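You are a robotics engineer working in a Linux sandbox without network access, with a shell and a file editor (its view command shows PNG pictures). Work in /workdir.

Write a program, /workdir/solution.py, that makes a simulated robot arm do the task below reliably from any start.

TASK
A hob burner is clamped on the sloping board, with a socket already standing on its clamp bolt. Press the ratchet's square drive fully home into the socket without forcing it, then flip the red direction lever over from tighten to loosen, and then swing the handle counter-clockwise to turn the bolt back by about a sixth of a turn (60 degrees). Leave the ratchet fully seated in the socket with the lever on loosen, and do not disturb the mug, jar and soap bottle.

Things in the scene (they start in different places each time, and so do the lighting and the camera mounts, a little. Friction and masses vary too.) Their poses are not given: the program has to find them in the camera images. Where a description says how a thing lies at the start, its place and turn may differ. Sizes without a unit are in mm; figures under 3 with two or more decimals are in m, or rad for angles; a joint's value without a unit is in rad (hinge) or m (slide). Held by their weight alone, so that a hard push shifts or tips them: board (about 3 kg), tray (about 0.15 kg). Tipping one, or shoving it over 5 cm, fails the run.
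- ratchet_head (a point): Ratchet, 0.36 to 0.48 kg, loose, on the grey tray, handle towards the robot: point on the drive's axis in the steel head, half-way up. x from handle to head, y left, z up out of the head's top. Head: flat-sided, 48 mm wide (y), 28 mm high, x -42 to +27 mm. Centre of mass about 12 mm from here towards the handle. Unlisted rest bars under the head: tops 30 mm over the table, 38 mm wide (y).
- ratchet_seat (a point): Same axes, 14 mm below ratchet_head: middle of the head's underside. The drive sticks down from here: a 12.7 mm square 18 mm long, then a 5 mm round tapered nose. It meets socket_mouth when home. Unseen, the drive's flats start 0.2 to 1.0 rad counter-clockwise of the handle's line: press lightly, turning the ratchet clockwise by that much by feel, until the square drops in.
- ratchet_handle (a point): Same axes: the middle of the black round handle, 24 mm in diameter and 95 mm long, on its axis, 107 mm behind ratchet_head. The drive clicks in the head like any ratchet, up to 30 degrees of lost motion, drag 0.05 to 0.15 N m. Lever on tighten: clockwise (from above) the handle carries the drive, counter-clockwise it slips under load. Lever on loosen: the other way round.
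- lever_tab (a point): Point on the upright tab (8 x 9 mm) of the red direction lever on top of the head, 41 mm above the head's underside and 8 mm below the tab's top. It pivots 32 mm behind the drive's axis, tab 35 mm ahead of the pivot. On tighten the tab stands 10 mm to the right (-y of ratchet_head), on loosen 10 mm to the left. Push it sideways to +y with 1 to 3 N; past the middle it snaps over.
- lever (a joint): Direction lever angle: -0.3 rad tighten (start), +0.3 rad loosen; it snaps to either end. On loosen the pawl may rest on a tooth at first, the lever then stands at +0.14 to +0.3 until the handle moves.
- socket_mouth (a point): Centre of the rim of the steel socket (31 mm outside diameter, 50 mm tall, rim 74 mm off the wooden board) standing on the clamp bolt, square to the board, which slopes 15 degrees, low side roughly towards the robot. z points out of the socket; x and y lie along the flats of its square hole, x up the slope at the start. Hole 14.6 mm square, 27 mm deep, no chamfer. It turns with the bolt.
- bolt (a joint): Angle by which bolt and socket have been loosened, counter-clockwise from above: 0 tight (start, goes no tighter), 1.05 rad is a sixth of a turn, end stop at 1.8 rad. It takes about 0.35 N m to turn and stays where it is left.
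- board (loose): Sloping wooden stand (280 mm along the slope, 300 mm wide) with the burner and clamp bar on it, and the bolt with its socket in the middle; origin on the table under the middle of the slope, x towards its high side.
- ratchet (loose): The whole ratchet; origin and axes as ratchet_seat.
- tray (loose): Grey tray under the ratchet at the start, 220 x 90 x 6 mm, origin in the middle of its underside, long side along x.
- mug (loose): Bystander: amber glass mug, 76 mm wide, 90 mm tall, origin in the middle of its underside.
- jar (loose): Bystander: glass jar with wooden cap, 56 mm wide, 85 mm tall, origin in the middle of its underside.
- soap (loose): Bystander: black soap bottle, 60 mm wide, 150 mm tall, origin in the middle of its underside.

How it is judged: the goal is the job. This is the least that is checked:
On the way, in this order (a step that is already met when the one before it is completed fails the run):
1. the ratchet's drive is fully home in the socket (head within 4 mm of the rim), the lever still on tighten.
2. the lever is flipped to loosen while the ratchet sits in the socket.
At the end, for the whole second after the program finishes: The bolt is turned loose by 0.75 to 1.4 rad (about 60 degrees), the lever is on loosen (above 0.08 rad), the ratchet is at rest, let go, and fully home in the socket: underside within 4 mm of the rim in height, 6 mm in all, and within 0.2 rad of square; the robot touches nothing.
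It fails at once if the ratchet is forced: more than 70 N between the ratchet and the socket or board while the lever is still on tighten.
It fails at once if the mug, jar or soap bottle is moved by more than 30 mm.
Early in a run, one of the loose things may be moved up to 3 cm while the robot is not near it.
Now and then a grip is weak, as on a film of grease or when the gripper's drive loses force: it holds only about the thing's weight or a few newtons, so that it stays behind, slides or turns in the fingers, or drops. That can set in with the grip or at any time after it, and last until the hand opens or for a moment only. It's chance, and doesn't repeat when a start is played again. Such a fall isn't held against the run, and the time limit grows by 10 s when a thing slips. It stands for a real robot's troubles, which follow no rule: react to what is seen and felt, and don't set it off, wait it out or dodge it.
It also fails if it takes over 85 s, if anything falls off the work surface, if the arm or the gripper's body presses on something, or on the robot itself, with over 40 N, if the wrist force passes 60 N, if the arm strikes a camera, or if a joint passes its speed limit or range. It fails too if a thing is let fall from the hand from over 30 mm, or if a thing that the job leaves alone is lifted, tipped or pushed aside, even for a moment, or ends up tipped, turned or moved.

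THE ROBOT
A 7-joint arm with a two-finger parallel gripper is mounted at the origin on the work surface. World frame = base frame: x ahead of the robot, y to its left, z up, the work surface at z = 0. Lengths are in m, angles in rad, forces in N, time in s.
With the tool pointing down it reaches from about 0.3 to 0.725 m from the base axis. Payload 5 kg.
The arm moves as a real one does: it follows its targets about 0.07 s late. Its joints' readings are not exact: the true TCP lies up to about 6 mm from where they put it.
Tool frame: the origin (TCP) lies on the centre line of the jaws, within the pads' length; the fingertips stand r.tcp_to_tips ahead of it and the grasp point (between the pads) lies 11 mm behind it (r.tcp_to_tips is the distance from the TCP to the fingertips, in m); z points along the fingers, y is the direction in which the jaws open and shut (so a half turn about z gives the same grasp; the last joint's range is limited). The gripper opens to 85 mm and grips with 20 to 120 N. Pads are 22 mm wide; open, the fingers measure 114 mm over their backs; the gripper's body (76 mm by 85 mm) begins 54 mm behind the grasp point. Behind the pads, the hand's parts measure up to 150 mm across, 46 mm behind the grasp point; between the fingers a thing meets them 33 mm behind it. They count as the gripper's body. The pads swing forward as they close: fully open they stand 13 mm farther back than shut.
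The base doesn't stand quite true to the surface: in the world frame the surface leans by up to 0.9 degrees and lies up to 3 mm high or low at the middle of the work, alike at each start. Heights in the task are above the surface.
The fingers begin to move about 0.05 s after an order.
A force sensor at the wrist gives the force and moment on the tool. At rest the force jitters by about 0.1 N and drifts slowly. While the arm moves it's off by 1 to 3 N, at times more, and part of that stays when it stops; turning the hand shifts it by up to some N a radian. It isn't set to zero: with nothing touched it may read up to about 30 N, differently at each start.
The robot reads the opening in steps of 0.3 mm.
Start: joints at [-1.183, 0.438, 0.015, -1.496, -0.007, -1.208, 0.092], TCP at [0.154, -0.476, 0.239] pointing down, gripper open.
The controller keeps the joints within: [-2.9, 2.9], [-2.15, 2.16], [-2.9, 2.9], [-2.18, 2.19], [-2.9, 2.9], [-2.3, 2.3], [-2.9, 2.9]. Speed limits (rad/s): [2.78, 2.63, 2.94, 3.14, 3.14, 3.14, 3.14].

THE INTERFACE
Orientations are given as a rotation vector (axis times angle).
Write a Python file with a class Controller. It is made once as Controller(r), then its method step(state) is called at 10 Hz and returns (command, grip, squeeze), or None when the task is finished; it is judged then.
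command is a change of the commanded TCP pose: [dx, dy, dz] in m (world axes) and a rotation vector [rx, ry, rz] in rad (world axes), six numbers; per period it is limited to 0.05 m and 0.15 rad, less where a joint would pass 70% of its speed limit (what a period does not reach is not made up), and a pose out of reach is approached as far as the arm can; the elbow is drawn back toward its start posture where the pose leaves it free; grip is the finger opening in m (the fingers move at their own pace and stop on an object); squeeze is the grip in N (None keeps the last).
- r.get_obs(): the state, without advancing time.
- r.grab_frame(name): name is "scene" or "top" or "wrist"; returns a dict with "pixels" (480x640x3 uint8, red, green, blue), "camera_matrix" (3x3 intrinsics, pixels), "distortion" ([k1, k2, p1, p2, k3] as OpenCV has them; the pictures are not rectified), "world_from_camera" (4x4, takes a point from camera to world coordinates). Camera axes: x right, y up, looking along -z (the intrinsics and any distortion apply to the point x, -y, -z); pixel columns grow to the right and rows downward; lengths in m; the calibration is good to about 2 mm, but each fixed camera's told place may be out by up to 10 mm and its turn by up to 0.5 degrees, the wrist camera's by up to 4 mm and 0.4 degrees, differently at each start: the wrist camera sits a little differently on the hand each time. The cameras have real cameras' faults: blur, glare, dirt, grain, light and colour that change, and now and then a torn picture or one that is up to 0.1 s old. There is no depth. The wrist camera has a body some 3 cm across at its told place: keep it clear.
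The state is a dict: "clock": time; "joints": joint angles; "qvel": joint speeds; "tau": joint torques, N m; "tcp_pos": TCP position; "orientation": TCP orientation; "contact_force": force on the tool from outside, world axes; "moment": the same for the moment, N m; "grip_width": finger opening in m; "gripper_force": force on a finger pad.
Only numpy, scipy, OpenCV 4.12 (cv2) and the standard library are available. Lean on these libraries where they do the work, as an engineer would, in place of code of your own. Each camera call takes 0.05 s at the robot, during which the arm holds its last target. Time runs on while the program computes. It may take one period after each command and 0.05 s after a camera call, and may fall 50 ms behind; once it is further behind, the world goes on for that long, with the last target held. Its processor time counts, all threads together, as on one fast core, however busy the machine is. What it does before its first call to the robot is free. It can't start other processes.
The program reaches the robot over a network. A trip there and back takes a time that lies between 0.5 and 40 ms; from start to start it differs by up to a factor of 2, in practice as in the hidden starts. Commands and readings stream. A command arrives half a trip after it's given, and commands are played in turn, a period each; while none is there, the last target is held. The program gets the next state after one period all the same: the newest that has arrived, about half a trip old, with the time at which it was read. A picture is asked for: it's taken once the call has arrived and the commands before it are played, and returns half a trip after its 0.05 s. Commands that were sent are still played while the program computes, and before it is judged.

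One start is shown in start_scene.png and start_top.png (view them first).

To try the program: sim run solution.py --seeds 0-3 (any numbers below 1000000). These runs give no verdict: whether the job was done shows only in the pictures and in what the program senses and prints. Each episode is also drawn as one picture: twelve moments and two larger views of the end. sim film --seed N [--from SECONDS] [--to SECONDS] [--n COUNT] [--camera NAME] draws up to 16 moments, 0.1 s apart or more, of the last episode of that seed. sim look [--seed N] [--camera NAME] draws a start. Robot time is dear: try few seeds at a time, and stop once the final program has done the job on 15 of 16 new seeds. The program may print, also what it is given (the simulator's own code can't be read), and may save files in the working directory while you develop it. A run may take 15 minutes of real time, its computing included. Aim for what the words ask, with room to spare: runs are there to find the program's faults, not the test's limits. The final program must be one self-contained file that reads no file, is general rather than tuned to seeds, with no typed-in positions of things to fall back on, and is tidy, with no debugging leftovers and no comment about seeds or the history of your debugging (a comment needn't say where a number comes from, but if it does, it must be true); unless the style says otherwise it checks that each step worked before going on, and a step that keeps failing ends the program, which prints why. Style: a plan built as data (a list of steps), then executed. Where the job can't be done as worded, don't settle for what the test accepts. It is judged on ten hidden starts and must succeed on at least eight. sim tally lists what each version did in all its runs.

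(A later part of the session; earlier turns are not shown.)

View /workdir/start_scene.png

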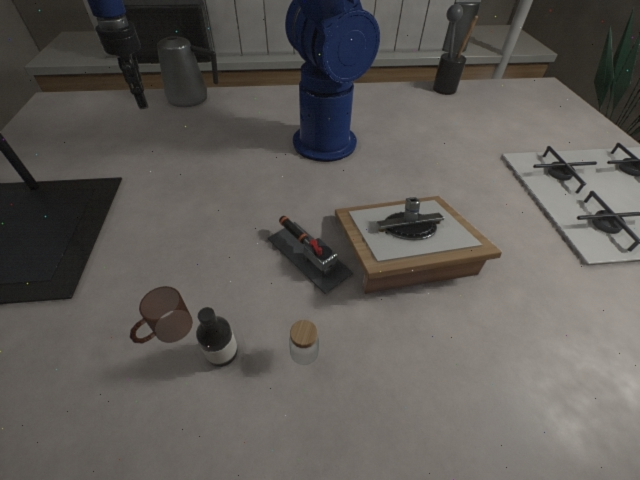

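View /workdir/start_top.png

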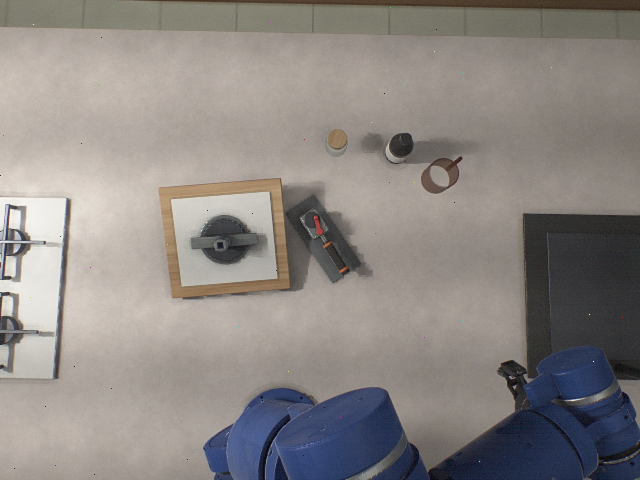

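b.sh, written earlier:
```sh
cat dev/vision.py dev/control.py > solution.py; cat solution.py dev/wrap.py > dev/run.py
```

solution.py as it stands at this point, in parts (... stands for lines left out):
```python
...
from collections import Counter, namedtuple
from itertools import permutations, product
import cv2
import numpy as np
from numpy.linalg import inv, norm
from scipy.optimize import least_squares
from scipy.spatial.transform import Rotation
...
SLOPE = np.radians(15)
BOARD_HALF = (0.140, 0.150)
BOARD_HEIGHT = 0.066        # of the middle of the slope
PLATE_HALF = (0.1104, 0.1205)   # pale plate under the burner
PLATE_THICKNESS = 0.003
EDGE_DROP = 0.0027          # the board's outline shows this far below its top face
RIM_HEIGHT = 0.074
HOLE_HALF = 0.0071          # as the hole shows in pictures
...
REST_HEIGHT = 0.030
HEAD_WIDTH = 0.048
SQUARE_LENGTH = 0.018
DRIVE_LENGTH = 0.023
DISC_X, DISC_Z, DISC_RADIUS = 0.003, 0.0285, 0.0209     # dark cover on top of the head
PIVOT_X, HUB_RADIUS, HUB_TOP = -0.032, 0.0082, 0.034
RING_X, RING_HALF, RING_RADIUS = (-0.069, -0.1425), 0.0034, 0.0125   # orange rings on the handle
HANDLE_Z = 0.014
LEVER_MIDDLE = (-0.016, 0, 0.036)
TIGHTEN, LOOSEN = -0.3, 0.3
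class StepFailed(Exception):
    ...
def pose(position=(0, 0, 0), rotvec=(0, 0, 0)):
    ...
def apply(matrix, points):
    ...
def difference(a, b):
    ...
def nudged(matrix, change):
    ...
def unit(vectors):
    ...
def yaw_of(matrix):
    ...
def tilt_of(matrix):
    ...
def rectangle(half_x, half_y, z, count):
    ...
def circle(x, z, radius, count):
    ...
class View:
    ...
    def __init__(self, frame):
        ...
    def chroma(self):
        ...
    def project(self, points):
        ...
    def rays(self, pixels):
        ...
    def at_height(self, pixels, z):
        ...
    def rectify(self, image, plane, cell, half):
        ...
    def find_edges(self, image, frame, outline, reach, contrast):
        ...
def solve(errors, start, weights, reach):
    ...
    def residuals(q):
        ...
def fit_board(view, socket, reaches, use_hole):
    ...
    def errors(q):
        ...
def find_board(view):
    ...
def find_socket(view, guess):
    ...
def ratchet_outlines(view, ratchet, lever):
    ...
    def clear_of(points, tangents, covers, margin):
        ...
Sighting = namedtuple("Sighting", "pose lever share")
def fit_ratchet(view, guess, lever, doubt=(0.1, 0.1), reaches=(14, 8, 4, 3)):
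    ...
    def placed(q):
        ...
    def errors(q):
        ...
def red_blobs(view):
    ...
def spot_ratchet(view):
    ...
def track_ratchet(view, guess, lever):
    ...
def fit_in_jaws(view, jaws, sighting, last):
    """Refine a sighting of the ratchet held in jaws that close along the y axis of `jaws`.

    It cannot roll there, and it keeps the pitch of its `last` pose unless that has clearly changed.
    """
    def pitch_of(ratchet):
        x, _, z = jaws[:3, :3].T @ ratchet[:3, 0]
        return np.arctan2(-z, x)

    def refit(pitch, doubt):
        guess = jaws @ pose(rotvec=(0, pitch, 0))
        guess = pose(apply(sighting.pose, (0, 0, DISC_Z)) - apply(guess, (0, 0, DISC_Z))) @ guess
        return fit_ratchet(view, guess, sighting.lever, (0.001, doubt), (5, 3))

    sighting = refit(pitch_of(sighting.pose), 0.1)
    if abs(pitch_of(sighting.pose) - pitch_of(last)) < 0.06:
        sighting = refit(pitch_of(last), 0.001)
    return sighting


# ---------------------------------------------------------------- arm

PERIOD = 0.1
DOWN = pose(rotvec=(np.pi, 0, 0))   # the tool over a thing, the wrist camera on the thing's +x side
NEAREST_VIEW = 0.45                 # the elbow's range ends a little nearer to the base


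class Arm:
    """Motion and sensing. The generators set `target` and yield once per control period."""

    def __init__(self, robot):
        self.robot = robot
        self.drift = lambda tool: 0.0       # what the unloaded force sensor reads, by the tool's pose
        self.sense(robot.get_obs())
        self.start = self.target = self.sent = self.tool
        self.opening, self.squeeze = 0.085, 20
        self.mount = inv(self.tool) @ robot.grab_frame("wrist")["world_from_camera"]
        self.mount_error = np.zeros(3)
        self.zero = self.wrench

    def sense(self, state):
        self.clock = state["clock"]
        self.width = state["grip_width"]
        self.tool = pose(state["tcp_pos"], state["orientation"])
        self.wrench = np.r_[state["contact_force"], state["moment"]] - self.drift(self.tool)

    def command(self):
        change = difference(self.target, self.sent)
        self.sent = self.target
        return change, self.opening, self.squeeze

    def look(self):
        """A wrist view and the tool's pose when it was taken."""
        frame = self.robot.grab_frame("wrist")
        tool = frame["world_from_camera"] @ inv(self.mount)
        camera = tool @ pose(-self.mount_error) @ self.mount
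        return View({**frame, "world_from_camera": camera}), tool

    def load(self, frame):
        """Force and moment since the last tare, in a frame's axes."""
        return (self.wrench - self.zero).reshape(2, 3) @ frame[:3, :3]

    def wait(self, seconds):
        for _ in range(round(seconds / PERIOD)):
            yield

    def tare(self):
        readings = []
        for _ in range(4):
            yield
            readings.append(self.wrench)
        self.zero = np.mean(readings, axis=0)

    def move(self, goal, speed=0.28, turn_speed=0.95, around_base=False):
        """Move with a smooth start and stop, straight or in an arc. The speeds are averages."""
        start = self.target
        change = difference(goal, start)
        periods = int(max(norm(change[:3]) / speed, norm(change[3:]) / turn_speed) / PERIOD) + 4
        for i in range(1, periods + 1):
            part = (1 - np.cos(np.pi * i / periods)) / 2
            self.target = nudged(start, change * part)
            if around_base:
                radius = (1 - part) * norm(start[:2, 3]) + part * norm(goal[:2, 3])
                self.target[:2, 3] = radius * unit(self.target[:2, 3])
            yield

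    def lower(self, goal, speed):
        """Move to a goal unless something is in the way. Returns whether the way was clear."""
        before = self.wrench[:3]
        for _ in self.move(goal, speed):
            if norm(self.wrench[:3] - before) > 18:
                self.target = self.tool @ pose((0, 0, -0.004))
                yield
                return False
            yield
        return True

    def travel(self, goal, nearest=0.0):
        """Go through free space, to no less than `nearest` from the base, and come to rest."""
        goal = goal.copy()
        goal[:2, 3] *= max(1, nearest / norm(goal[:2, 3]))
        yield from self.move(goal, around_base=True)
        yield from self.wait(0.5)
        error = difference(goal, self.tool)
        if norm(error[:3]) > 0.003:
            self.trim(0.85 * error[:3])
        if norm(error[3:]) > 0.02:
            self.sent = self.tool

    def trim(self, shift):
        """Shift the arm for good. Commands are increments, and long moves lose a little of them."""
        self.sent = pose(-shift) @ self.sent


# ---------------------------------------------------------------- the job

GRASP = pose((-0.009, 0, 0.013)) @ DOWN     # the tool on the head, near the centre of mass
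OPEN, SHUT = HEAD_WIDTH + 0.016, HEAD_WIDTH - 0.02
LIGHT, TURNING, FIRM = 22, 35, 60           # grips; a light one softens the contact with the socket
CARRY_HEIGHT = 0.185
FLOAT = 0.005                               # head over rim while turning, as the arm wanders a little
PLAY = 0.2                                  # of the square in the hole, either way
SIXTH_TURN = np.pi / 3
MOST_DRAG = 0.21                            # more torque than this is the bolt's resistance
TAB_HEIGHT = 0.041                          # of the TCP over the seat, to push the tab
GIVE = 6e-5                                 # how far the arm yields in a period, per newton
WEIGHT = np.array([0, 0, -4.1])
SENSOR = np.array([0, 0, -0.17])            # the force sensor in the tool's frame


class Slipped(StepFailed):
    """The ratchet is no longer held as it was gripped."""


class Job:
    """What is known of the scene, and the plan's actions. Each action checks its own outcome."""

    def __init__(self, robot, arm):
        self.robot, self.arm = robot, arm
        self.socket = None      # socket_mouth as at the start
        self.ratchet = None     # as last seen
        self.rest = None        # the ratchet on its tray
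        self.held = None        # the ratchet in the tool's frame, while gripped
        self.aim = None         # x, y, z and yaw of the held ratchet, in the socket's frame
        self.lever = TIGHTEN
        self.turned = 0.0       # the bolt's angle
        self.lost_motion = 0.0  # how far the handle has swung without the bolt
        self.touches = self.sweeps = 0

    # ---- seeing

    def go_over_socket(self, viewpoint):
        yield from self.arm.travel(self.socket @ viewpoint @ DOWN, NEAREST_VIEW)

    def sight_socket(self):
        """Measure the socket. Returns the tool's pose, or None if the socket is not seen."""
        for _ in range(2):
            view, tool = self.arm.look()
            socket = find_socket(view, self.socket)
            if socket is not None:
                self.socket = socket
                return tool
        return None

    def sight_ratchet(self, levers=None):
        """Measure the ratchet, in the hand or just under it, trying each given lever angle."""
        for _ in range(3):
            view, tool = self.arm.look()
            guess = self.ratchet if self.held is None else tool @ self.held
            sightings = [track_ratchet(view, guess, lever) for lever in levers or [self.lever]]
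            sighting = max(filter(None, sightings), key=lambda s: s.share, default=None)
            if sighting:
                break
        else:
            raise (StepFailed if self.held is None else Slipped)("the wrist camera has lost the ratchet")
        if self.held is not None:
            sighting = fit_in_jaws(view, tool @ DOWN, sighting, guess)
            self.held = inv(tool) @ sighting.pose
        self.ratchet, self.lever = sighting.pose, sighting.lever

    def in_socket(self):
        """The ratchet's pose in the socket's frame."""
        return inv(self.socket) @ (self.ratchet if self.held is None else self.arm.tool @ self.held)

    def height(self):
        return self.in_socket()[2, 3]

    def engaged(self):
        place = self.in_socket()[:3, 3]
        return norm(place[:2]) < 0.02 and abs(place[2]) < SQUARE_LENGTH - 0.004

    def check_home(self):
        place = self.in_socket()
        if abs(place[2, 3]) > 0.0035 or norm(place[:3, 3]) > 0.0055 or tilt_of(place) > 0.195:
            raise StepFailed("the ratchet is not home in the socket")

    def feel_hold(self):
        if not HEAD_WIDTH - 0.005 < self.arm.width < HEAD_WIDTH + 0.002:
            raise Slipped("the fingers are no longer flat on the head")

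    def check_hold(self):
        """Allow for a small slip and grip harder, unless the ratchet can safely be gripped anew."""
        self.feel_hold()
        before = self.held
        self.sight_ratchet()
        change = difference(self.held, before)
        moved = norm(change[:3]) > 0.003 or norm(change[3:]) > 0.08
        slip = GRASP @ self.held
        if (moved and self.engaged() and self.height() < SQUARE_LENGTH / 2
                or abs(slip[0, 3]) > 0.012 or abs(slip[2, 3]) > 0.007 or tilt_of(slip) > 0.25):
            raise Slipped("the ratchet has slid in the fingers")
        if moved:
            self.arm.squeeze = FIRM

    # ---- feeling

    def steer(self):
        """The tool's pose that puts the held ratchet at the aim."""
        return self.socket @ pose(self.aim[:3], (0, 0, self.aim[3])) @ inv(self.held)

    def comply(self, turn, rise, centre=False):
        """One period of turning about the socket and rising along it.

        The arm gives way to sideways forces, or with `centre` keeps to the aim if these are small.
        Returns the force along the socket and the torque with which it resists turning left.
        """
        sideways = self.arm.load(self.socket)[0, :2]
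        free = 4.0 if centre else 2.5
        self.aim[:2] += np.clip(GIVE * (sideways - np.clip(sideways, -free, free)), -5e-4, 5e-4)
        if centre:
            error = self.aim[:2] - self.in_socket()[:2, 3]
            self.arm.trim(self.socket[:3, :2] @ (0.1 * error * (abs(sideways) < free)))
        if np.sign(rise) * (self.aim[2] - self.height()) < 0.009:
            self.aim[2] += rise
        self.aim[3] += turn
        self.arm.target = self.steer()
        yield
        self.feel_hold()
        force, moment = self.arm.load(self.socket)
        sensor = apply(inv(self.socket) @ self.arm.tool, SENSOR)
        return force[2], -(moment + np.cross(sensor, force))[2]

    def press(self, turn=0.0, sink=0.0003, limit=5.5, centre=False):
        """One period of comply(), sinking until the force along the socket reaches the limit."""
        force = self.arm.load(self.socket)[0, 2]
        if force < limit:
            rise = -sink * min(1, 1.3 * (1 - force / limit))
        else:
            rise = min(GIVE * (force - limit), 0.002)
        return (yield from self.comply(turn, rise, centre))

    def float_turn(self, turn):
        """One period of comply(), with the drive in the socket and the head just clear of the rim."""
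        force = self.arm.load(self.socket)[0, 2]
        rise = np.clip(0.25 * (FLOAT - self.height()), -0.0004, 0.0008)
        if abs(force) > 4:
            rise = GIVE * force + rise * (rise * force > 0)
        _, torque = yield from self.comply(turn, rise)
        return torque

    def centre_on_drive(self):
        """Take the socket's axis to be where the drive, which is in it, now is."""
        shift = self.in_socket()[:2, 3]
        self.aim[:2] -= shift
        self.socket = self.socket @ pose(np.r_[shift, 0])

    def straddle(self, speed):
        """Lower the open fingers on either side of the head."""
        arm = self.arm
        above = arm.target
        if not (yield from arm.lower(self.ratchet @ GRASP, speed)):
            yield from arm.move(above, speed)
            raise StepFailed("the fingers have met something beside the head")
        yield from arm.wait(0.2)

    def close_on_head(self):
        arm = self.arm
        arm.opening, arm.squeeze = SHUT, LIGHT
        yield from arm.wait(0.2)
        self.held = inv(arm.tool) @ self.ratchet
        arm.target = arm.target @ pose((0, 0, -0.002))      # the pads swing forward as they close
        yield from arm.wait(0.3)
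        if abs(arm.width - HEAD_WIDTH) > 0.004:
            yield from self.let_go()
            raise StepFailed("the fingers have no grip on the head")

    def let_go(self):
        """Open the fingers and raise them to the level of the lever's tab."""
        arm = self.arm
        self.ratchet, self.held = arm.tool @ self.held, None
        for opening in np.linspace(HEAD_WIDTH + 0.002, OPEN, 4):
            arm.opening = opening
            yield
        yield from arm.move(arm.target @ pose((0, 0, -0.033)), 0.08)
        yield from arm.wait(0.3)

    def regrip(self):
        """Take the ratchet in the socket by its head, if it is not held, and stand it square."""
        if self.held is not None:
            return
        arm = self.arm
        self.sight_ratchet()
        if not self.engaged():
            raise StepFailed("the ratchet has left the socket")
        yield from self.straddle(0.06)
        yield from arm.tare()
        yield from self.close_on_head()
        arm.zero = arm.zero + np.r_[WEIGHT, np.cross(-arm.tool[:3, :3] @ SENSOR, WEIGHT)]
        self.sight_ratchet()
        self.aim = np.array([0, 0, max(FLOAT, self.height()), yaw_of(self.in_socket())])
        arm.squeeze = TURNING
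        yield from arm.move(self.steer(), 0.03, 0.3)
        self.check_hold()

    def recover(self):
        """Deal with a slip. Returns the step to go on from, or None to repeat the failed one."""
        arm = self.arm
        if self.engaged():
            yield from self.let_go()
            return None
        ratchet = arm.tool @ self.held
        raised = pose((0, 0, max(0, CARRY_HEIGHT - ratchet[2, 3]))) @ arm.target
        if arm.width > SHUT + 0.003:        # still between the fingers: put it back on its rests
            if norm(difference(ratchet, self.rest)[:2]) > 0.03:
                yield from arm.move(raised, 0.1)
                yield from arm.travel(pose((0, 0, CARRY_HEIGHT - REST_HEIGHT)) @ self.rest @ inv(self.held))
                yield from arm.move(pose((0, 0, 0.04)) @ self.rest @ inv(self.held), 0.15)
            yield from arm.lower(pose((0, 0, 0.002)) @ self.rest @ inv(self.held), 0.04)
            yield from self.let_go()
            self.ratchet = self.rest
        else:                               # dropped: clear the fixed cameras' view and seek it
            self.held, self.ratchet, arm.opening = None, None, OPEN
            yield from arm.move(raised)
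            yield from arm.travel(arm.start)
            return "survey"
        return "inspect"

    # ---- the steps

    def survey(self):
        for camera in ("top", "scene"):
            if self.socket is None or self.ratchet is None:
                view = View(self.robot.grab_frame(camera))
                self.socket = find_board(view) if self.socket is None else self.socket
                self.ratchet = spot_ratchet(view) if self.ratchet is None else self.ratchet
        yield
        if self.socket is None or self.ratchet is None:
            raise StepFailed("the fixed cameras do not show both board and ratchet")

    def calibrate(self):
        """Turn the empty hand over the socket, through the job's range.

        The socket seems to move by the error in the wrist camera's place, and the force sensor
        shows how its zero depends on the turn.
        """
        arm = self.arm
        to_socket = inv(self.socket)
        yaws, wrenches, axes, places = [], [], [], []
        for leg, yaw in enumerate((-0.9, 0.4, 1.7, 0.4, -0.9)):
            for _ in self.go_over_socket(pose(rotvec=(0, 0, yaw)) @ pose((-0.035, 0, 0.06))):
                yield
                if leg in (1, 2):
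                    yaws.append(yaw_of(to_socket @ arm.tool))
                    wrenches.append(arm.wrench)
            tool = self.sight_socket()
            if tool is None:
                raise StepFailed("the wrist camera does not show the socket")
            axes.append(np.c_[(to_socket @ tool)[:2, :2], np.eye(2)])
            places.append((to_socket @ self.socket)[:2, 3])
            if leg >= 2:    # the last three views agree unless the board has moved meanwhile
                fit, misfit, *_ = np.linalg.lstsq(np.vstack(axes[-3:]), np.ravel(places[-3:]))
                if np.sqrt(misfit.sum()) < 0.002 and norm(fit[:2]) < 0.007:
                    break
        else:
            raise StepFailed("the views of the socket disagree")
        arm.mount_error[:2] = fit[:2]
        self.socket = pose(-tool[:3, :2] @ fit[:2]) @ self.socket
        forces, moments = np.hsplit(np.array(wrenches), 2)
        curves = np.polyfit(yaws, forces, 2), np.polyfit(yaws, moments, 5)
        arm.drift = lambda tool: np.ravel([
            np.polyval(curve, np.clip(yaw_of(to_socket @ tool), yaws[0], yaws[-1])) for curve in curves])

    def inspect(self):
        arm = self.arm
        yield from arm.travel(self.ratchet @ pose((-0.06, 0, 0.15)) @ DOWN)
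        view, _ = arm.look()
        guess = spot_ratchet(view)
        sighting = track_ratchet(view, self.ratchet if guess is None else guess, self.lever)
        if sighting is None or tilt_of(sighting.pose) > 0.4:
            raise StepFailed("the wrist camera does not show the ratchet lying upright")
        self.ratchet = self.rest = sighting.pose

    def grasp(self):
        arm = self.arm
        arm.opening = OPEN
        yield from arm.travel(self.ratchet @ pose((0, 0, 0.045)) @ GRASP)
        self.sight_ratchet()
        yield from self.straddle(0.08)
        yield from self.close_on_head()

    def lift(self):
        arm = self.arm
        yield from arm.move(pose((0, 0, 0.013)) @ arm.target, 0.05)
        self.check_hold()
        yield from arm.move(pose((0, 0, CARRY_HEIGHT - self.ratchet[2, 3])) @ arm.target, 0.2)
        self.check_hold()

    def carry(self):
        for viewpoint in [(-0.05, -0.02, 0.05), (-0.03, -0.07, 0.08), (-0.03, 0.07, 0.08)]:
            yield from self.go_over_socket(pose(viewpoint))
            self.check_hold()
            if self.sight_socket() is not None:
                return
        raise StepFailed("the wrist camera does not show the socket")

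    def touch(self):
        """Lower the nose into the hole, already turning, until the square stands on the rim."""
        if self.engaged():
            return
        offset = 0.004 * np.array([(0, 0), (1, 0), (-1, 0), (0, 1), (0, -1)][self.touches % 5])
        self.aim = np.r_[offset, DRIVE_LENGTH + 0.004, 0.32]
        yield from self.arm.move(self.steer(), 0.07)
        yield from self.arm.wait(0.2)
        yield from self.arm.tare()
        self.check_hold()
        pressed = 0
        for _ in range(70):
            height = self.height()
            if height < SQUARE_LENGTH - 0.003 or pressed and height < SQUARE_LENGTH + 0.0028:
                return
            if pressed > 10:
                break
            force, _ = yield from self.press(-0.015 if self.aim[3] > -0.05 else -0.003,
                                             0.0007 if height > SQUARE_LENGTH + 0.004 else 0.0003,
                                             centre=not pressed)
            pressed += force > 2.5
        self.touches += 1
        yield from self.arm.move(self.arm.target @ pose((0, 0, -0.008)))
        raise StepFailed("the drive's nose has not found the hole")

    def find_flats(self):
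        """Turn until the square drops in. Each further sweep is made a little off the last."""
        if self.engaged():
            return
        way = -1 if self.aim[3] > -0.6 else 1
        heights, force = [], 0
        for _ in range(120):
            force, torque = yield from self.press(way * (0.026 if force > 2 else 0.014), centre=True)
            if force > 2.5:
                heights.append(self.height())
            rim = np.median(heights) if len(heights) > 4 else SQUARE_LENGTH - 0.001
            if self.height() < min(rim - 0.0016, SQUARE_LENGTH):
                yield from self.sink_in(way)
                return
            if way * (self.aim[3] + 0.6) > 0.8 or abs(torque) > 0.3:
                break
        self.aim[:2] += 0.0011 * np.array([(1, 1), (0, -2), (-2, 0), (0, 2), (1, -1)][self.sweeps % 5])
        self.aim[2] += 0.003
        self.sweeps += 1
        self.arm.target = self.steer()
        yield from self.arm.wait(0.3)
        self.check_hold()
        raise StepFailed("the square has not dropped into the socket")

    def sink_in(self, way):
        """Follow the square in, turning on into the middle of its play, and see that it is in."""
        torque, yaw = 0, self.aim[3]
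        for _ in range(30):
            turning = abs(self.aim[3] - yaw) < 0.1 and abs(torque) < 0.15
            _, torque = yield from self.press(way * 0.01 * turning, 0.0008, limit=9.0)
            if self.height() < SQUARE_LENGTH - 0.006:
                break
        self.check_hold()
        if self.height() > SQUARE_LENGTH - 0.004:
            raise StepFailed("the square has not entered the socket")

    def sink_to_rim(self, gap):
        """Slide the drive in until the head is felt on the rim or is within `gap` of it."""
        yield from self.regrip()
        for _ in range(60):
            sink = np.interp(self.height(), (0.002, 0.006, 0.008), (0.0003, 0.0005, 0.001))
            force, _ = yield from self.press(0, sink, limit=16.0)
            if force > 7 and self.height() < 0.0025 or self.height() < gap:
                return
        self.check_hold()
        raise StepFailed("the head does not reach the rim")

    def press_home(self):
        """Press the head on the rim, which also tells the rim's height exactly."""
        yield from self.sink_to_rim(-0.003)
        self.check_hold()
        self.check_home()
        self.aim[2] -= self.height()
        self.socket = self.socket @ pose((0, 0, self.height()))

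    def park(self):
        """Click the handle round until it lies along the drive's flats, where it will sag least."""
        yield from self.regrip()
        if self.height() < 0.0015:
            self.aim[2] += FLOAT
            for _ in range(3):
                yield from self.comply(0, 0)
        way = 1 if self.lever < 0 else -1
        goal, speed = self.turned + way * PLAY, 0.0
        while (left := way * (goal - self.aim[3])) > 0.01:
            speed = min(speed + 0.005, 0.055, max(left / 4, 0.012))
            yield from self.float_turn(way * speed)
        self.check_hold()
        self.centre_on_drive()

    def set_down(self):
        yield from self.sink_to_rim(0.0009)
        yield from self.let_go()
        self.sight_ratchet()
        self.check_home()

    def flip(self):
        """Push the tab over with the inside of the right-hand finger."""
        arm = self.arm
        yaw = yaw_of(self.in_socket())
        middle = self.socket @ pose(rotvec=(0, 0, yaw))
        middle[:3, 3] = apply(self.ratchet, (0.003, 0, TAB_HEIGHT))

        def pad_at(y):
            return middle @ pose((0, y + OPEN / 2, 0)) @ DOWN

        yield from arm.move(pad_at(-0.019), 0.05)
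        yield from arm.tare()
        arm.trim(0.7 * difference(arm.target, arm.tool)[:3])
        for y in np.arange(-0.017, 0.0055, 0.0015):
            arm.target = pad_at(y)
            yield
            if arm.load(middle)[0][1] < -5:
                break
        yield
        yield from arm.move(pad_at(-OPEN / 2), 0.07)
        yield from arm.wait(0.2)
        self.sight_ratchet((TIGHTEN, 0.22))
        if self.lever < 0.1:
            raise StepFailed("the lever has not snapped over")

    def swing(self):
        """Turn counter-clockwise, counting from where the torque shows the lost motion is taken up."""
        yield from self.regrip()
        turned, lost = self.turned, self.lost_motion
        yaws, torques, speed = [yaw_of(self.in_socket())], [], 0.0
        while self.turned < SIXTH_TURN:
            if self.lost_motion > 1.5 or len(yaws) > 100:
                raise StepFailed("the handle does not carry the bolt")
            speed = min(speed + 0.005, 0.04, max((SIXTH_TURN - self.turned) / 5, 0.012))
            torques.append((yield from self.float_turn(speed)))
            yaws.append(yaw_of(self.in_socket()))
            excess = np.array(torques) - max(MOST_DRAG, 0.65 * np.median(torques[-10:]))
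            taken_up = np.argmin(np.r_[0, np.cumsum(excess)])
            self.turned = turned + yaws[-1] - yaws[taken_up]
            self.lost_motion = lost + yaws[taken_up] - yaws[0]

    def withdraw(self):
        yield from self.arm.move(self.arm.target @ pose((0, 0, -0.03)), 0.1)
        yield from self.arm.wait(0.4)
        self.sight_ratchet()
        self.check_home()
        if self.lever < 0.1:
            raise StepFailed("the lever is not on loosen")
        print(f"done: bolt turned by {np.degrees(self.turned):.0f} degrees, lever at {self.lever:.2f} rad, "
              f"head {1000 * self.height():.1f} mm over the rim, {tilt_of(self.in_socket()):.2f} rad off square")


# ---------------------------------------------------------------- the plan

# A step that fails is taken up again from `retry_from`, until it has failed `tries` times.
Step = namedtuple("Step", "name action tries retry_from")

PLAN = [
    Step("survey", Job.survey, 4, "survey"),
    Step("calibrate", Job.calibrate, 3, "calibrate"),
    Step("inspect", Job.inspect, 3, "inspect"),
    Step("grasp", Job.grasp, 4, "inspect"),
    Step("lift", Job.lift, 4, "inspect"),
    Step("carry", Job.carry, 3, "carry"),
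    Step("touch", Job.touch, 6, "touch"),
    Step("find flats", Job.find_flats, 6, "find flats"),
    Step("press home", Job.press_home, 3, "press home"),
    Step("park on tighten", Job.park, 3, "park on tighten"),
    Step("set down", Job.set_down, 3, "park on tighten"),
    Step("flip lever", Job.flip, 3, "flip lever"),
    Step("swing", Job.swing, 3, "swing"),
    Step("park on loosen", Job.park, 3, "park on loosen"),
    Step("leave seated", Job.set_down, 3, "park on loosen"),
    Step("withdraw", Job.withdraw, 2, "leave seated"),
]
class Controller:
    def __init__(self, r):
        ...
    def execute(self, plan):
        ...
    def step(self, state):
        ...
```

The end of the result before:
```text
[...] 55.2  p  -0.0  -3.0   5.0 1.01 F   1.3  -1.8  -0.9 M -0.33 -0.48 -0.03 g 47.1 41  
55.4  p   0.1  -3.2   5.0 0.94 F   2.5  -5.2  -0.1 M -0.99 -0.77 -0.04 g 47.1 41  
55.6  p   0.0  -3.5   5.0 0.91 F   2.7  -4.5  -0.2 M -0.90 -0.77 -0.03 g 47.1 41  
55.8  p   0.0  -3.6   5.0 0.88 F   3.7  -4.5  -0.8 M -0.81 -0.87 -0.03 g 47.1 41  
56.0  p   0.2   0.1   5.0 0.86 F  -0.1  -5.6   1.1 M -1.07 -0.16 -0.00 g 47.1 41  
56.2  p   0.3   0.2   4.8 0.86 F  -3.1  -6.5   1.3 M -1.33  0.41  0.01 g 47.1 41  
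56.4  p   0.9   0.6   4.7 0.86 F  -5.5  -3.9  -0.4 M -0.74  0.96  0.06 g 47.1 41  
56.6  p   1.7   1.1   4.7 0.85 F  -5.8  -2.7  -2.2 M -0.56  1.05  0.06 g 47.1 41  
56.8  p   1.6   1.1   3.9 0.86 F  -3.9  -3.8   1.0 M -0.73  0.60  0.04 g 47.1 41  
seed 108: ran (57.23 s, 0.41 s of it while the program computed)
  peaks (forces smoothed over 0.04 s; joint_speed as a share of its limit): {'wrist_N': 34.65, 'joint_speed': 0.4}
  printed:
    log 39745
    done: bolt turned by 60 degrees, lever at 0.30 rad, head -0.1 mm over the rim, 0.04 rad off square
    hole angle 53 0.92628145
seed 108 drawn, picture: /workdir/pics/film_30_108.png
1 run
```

```bash
cd /workdir; python3 - <<'E'
def sub(a,b):
    global s
    assert a in s,a
    s=s.replace(a,b)
s=open('dev/control.py').read()
sub("SIXTH_TURN = np.pi / 3\n","WIND_UP = 0.11                              # the handle turns this far under load before the bolt\nSIXTH_TURN = np.pi / 3\n")
sub("turned + yaws[-1] - yaws[taken_up]","turned + max(0, yaws[-1] - yaws[taken_up] - WIND_UP)")
sub('''        way = 1 if self.lever < 0 else -1
        goal, speed = self.turned + way * PLAY, 0.0
''','''        way, goal = (1, PLAY) if self.lever < 0 else (-1, self.turned - PLAY / 2)
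        speed = 0.0
''')
sub("        self.touches = self.sweeps = 0\n","        self.calibrated = False\n        self.misses = self.touches = self.sweeps = 0    # failed looks, touches and sweeps\n")
sub('''        arm = self.arm
        to_socket = inv(self.socket)
''','''        if self.calibrated:
            return
        arm = self.arm
        to_socket = inv(self.socket)
''')
sub("for curve in curves])\n","for curve in curves])\n        self.calibrated, self.misses = True, 0\n")
sub('''    def go_over_socket''','''    def aside(self):
        """How far to the side to look from, so that a look that has failed is not just repeated."""
        return (0, 0.05, -0.05)[self.misses % 3]

    def go_over_socket''')
sub("pose((-0.035, 0, 0.06))","pose((-0.035, self.aside(), 0.06))")
sub("pose((-0.06, 0, 0.15))","pose((-0.06, self.aside(), 0.15))")
sub("            if tool is None:\n","            if tool is None:\n                self.misses += 1\n")
sub("tilt_of(sighting.pose) > 0.4:\n","tilt_of(sighting.pose) > 0.4:\n            self.misses += 1\n")
sub("Job.swing, 3","Job.swing, 4")
sub('''    def survey(self):
''','''    def survey(self):
        """Find the board and the ratchet roughly, in the fixed cameras."""
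''')
sub('''    def inspect(self):
''','''    def inspect(self):
        """Measure the whole ratchet from above."""
''')
sub('''    def carry(self):
''','''    def carry(self):
        """Take the ratchet to the socket, and measure the two side by side."""
''')
sub('''    def set_down(self):
''','''    def set_down(self):
        """Lower the head to the rim, let go, and see that it stays home."""
''')
open('dev/control.py','w').write(s)
E
sed -n '/^_fh=/,$p' dev/x1.py > dev/tail.txt; sh dev/b.sh; cat dev/run.py dev/tail.txt > dev/x1.py; sim run dev/x1.py --seeds 109-110; grep -n "print" solution.py; awk 'length>108' solution.py
```

```text
seed 109: ran (62.1 s, 0.4 s of it while the program computed)
  peaks (forces smoothed over 0.04 s; joint_speed as a share of its limit): {'wrist_N': 39.25, 'joint_speed': 0.39}
  printed:
    log 38265
    done: bolt turned by 61 degrees, lever at 0.30 rad, head 0.8 mm over the rim, 0.05 rad off square
    hole angle 59 0.9319875
seed 110: ran (61.33 s, 0.52 s of it while the program computed)
  peaks (forces smoothed over 0.04 s; joint_speed as a share of its limit): {'wrist_N': 36.48, 'joint_speed': 0.39}
  printed:
    log 37791
    done: bolt turned by 60 degrees, lever at 0.31 rad, head -0.3 mm over the rim, 0.05 rad off square
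    hole angle 59 0.9412887
seed 109 drawn, picture: /workdir/pics/film_32_109.png
seed 110 drawn, picture: /workdir/pics/film_32_110.png
2 run
951:        print(f"done: bolt turned by {np.degrees(self.turned):.0f} degrees, lever at {self.lever:.2f} rad, "
997:                print(f"{self.arm.clock:.1f} s, {step.name}: {failure}")
1000:                    print(f"giving up: '{step.name}' has failed {step.tries} times")
              f"head {1000 * self.height():.1f} mm over the rim, {tilt_of(self.in_socket()):.2f} rad off square")
```

```bash
cd /workdir; python3 - <<'E'
s=open('dev/control.py').read()
i=s.index('        print(f"done');j=s.index('\n\n',i)
s=s[:i]+'''        print(f"done: bolt turned by {np.degrees(self.turned):.0f} degrees, "
              f"lever at {self.lever:.2f} rad, head {1000 * self.height():.1f} mm over the rim, "
              f"{tilt_of(self.in_socket()):.2f} rad off square")'''+s[j:]
open('dev/control.py','w').write(s)
E
sh dev/b.sh; sim run solution.py --seeds 200-207 | sed 's/(forces smoothed.*limit)//' | grep -v printed
```

```text
seed 200: ran (53.86 s, 0.07 s of it while the program computed)
  peaks : {'wrist_N': 34.14, 'joint_speed': 0.38}
    done: bolt turned by 62 degrees, lever at 0.30 rad, head 0.1 mm over the rim, 0.07 rad off square
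seed 201: ran (52.23 s, 0.09 s of it while the program computed)
  peaks : {'wrist_N': 31.38, 'joint_speed': 0.38}
    done: bolt turned by 62 degrees, lever at 0.31 rad, head 0.1 mm over the rim, 0.06 rad off square
seed 202: ran (51.55 s, 0.28 s of it while the program computed)
  peaks : {'wrist_N': 31.02, 'joint_speed': 0.37}
    done: bolt turned by 60 degrees, lever at 0.31 rad, head 1.1 mm over the rim, 0.06 rad off square
seed 203: ran (52.77 s)
  peaks : {'wrist_N': 32.47, 'joint_speed': 0.38}
    done: bolt turned by 60 degrees, lever at 0.31 rad, head 0.2 mm over the rim, 0.07 rad off square
seed 204: ran (49.85 s, 0.09 s of it while the program computed)
  peaks : {'wrist_N': 37.92, 'joint_speed': 0.41}
    done: bolt turned by 60 degrees, lever at 0.31 rad, head 0.0 mm over the rim, 0.04 rad off square
seed 205: ran (55.5 s, 0.7 s of it while the program computed)
  peaks : {'wrist_N': 33.34, 'joint_speed': 0.38}
    done: bolt turned by 60 degrees, lever at 0.31 rad, head -0.3 mm over the rim, 0.05 rad off square
seed 206: ran (50.64 s, 0.96 s of it while the program computed)
  peaks : {'wrist_N': 33.56, 'joint_speed': 0.4}
    done: bolt turned by 60 degrees, lever at 0.31 rad, head -0.0 mm over the rim, 0.05 rad off square
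seed 207: ran (50.03 s, 0.19 s of it while the program computed)
  peaks : {'wrist_N': 23.69, 'joint_speed': 0.39}
    done: bolt turned by 60 degrees, lever at 0.32 rad, head -1.1 mm over the rim, 0.04 rad off square
seed 200 drawn, picture: /workdir/pics/film_40_200.png
seed 201 drawn, picture: /workdir/pics/film_40_201.png
seed 202 drawn, picture: /workdir/pics/film_40_202.png
seed 203 drawn, picture: /workdir/pics/film_40_203.png
seed 204 drawn, picture: /workdir/pics/film_40_204.png
seed 205 drawn, picture: /workdir/pics/film_40_205.png
seed 206 drawn, picture: /workdir/pics/film_40_206.png
seed 207 drawn, picture: /workdir/pics/film_40_207.png
8 run
```

```bash
cd /workdir; sim run solution.py --seeds 208-215 | sed 's/(forces smoothed.*limit)//' | grep -v "printed\|drawn"; python3 - <<'E'
import cv2,glob,numpy as np
O=[]
for s in range(200,216):
    im=cv2.imread(glob.glob(f'pics/film_*_{s}.png')[0])
    a=np.vstack([im[60:210,20:290],im[510:660,920:1190]]);b=cv2.resize(im[675:1125,100:500],(210,300))
    O.append(cv2.putText(np.hstack([a,b]),str(s),(3,15),0,.5,(0,255,0),2))
cv2.imwrite('m.png',np.vstack([np.hstack(O[i:i+4]) for i in range(0,16,4)]))
E
sim tally
```

View /workdir/m.png

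```text
seed 208: ran (53.18 s, 2.01 s of it while the program computed)
  peaks : {'wrist_N': 19.41, 'joint_speed': 0.45}
    done: bolt turned by 60 degrees, lever at 0.31 rad, head -1.2 mm over the rim, 0.05 rad off square
seed 209: ran (51.28 s, 0.09 s of it while the program computed)
  peaks : {'wrist_N': 38.27, 'joint_speed': 0.45}
    done: bolt turned by 60 degrees, lever at 0.30 rad, head -0.8 mm over the rim, 0.05 rad off square
seed 210: ran (54.82 s, 0.08 s of it while the program computed)
  peaks : {'wrist_N': 32.88, 'joint_speed': 0.38}
    done: bolt turned by 62 degrees, lever at 0.31 rad, head -1.0 mm over the rim, 0.07 rad off square
seed 211: ran (53.1 s, 0.11 s of it while the program computed)
  peaks : {'wrist_N': 31.17, 'joint_speed': 0.38}
    done: bolt turned by 60 degrees, lever at 0.30 rad, head 0.2 mm over the rim, 0.06 rad off square
seed 212: ran (65.81 s, 0.57 s of it while the program computed)
  peaks : {'wrist_N': 28.4, 'joint_speed': 0.38}
    27.4 s, find flats: the square has not dropped into the socket
    34.5 s, find flats: the square has not dropped into the socket
    done: bolt turned by 60 degrees, lever at 0.29 rad, head -0.0 mm over the rim, 0.07 rad off square
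seed 213: ran (51.26 s, 0.09 s of it while the program computed)
  peaks : {'wrist_N': 34.28, 'joint_speed': 0.41}
    done: bolt turned by 60 degrees, lever at 0.30 rad, head -0.3 mm over the rim, 0.04 rad off square
seed 214: ran (52.95 s, 0.57 s of it while the program computed)
  peaks : {'wrist_N': 29.74, 'joint_speed': 0.4}
    done: bolt turned by 60 degrees, lever at 0.30 rad, head 0.2 mm over the rim, 0.05 rad off square
seed 215: ran (61.56 s, 0.22 s of it while the program computed)
  peaks : {'wrist_N': 24.23, 'joint_speed': 0.4}
    14.8 s, lift: the ratchet has slid in the fingers
    done: bolt turned by 61 degrees, lever at 0.30 rad, head 0.1 mm over the rim, 0.05 rad off square
8 run
versions 1-1: 1 runs
version 2, dev/p1.py: 1 runs, on seeds 0; peak wrist force 25 N, highest fall 0 mm, largest shift of a thing to be left alone 0 mm
version 3, dev/run.py: 1 runs, on seeds 1; peak wrist force 51 N, highest fall 0 mm, largest shift of a thing to be left alone 0 mm
version 4, dev/run.py: 3 runs, on seeds 7-9; peak wrist force 62 N, highest fall 0 mm, largest shift of a thing to be left alone 0 mm
version 5, dev/run.py: 4 runs, on seeds 8-11; peak wrist force 52 N, highest fall 0 mm, largest shift of a thing to be left alone 0 mm
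version 6, dev/run.py: 4 runs, on seeds 10-13; peak wrist force 41 N, highest fall 0 mm, largest shift of a thing to be left alone 1 mm
version 7, dev/run.py: 7 runs, on seeds 10,14-16,22,29,39; peak wrist force 40 N, highest fall 0 mm, largest shift of a thing to be left alone 0 mm
version 8, dev/run.py: 6 runs, on seeds 100-105; peak wrist force 36 N, highest fall 0 mm, largest shift of a thing to be left alone 0 mm
version 9, dev/x1.py: 1 runs, on seeds 106; peak wrist force 24 N, highest fall 0 mm, largest shift of a thing to be left alone 0 mm
version 10, dev/x2.py: 1 runs, on seeds 107; peak wrist force 34 N, highest fall 0 mm, largest shift of a thing to be left alone 0 mm
version 11, dev/x1.py: 1 runs, on seeds 108; peak wrist force 35 N, highest fall 0 mm, largest shift of a thing to be left alone 0 mm
version 12, dev/x1.py: 2 runs, on seeds 109-110; peak wrist force 39 N, highest fall 0 mm, largest shift of a thing to be left alone 0 mm
version 13, solution.py as it stands: 16 runs, on seeds 200-215; peak wrist force 38 N, highest fall 0 mm, largest shift of a thing to be left alone 0 mm
```

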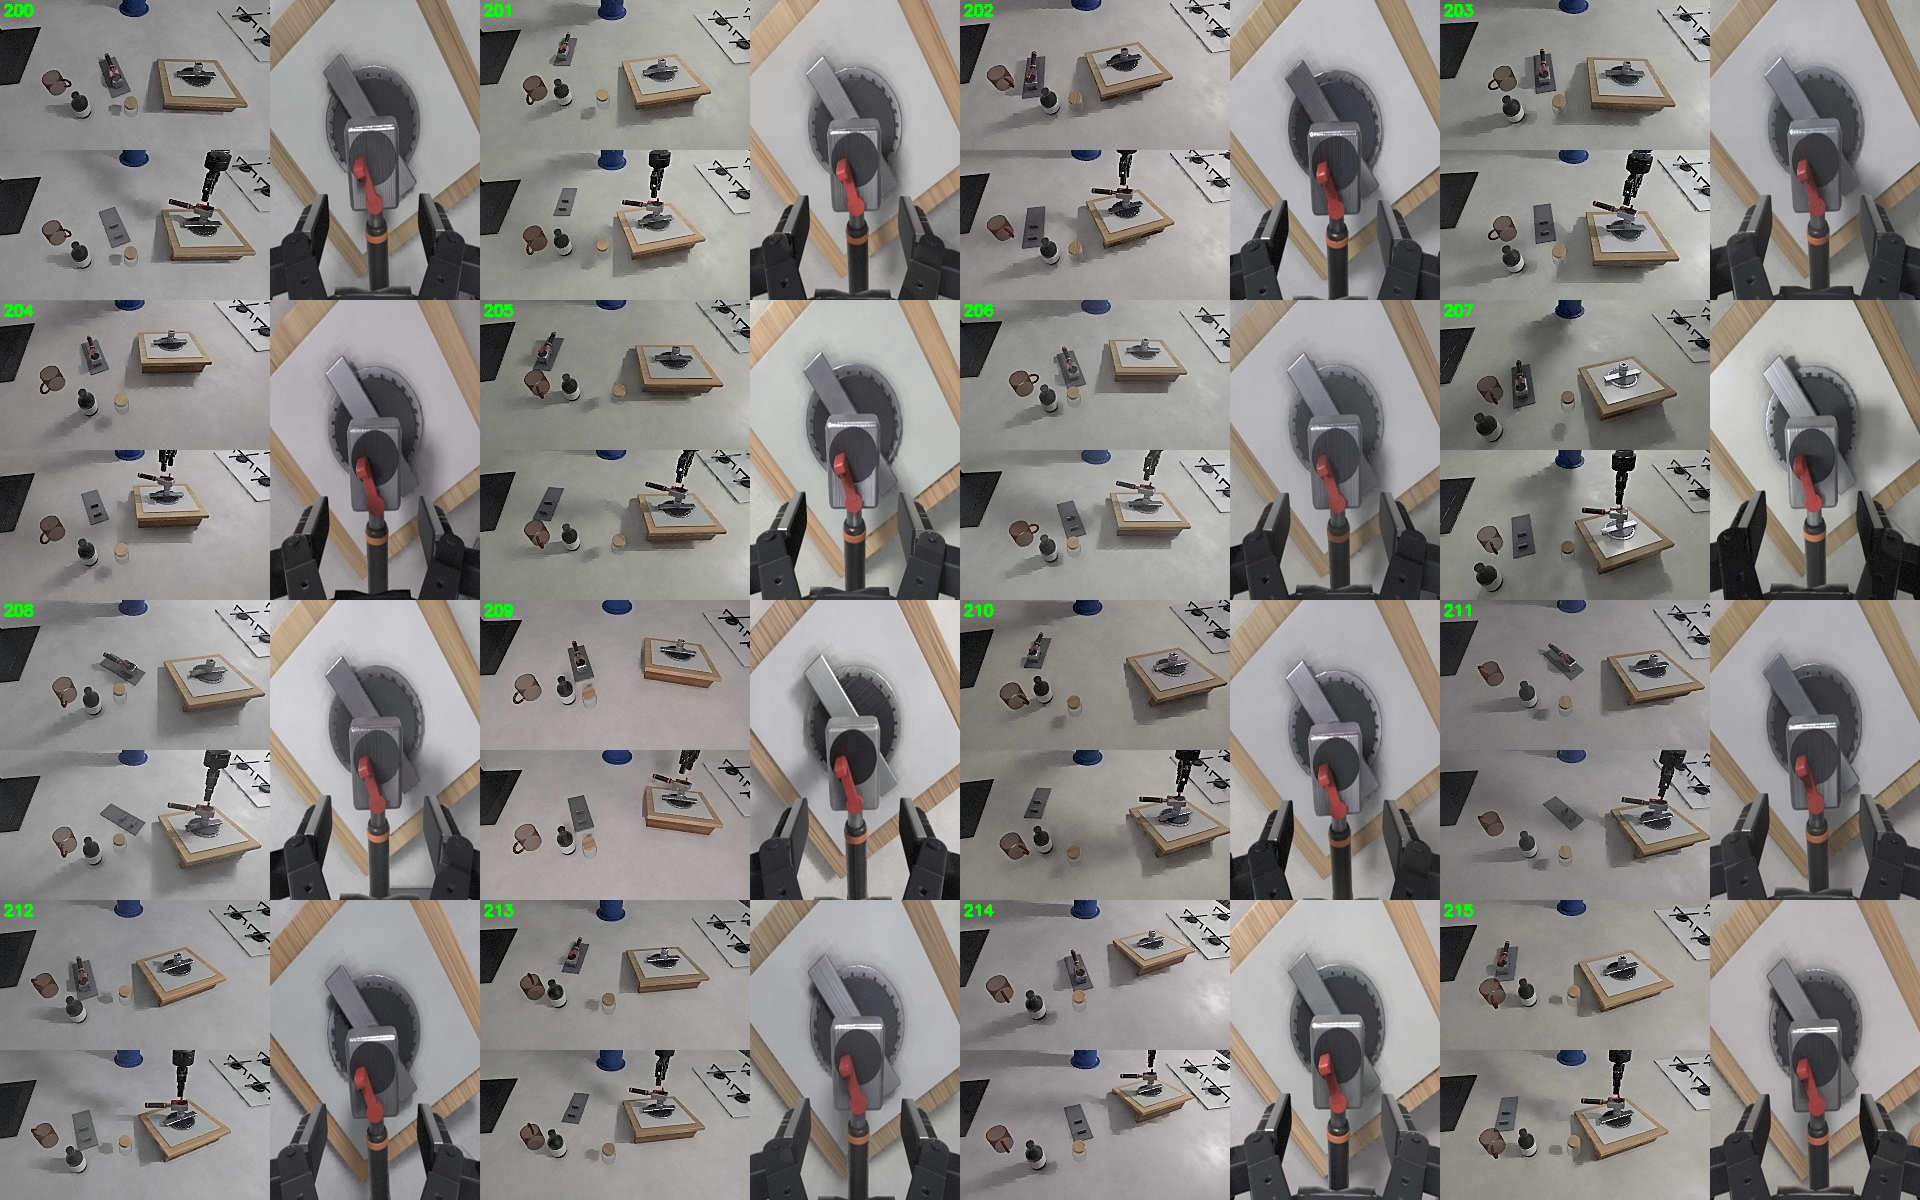

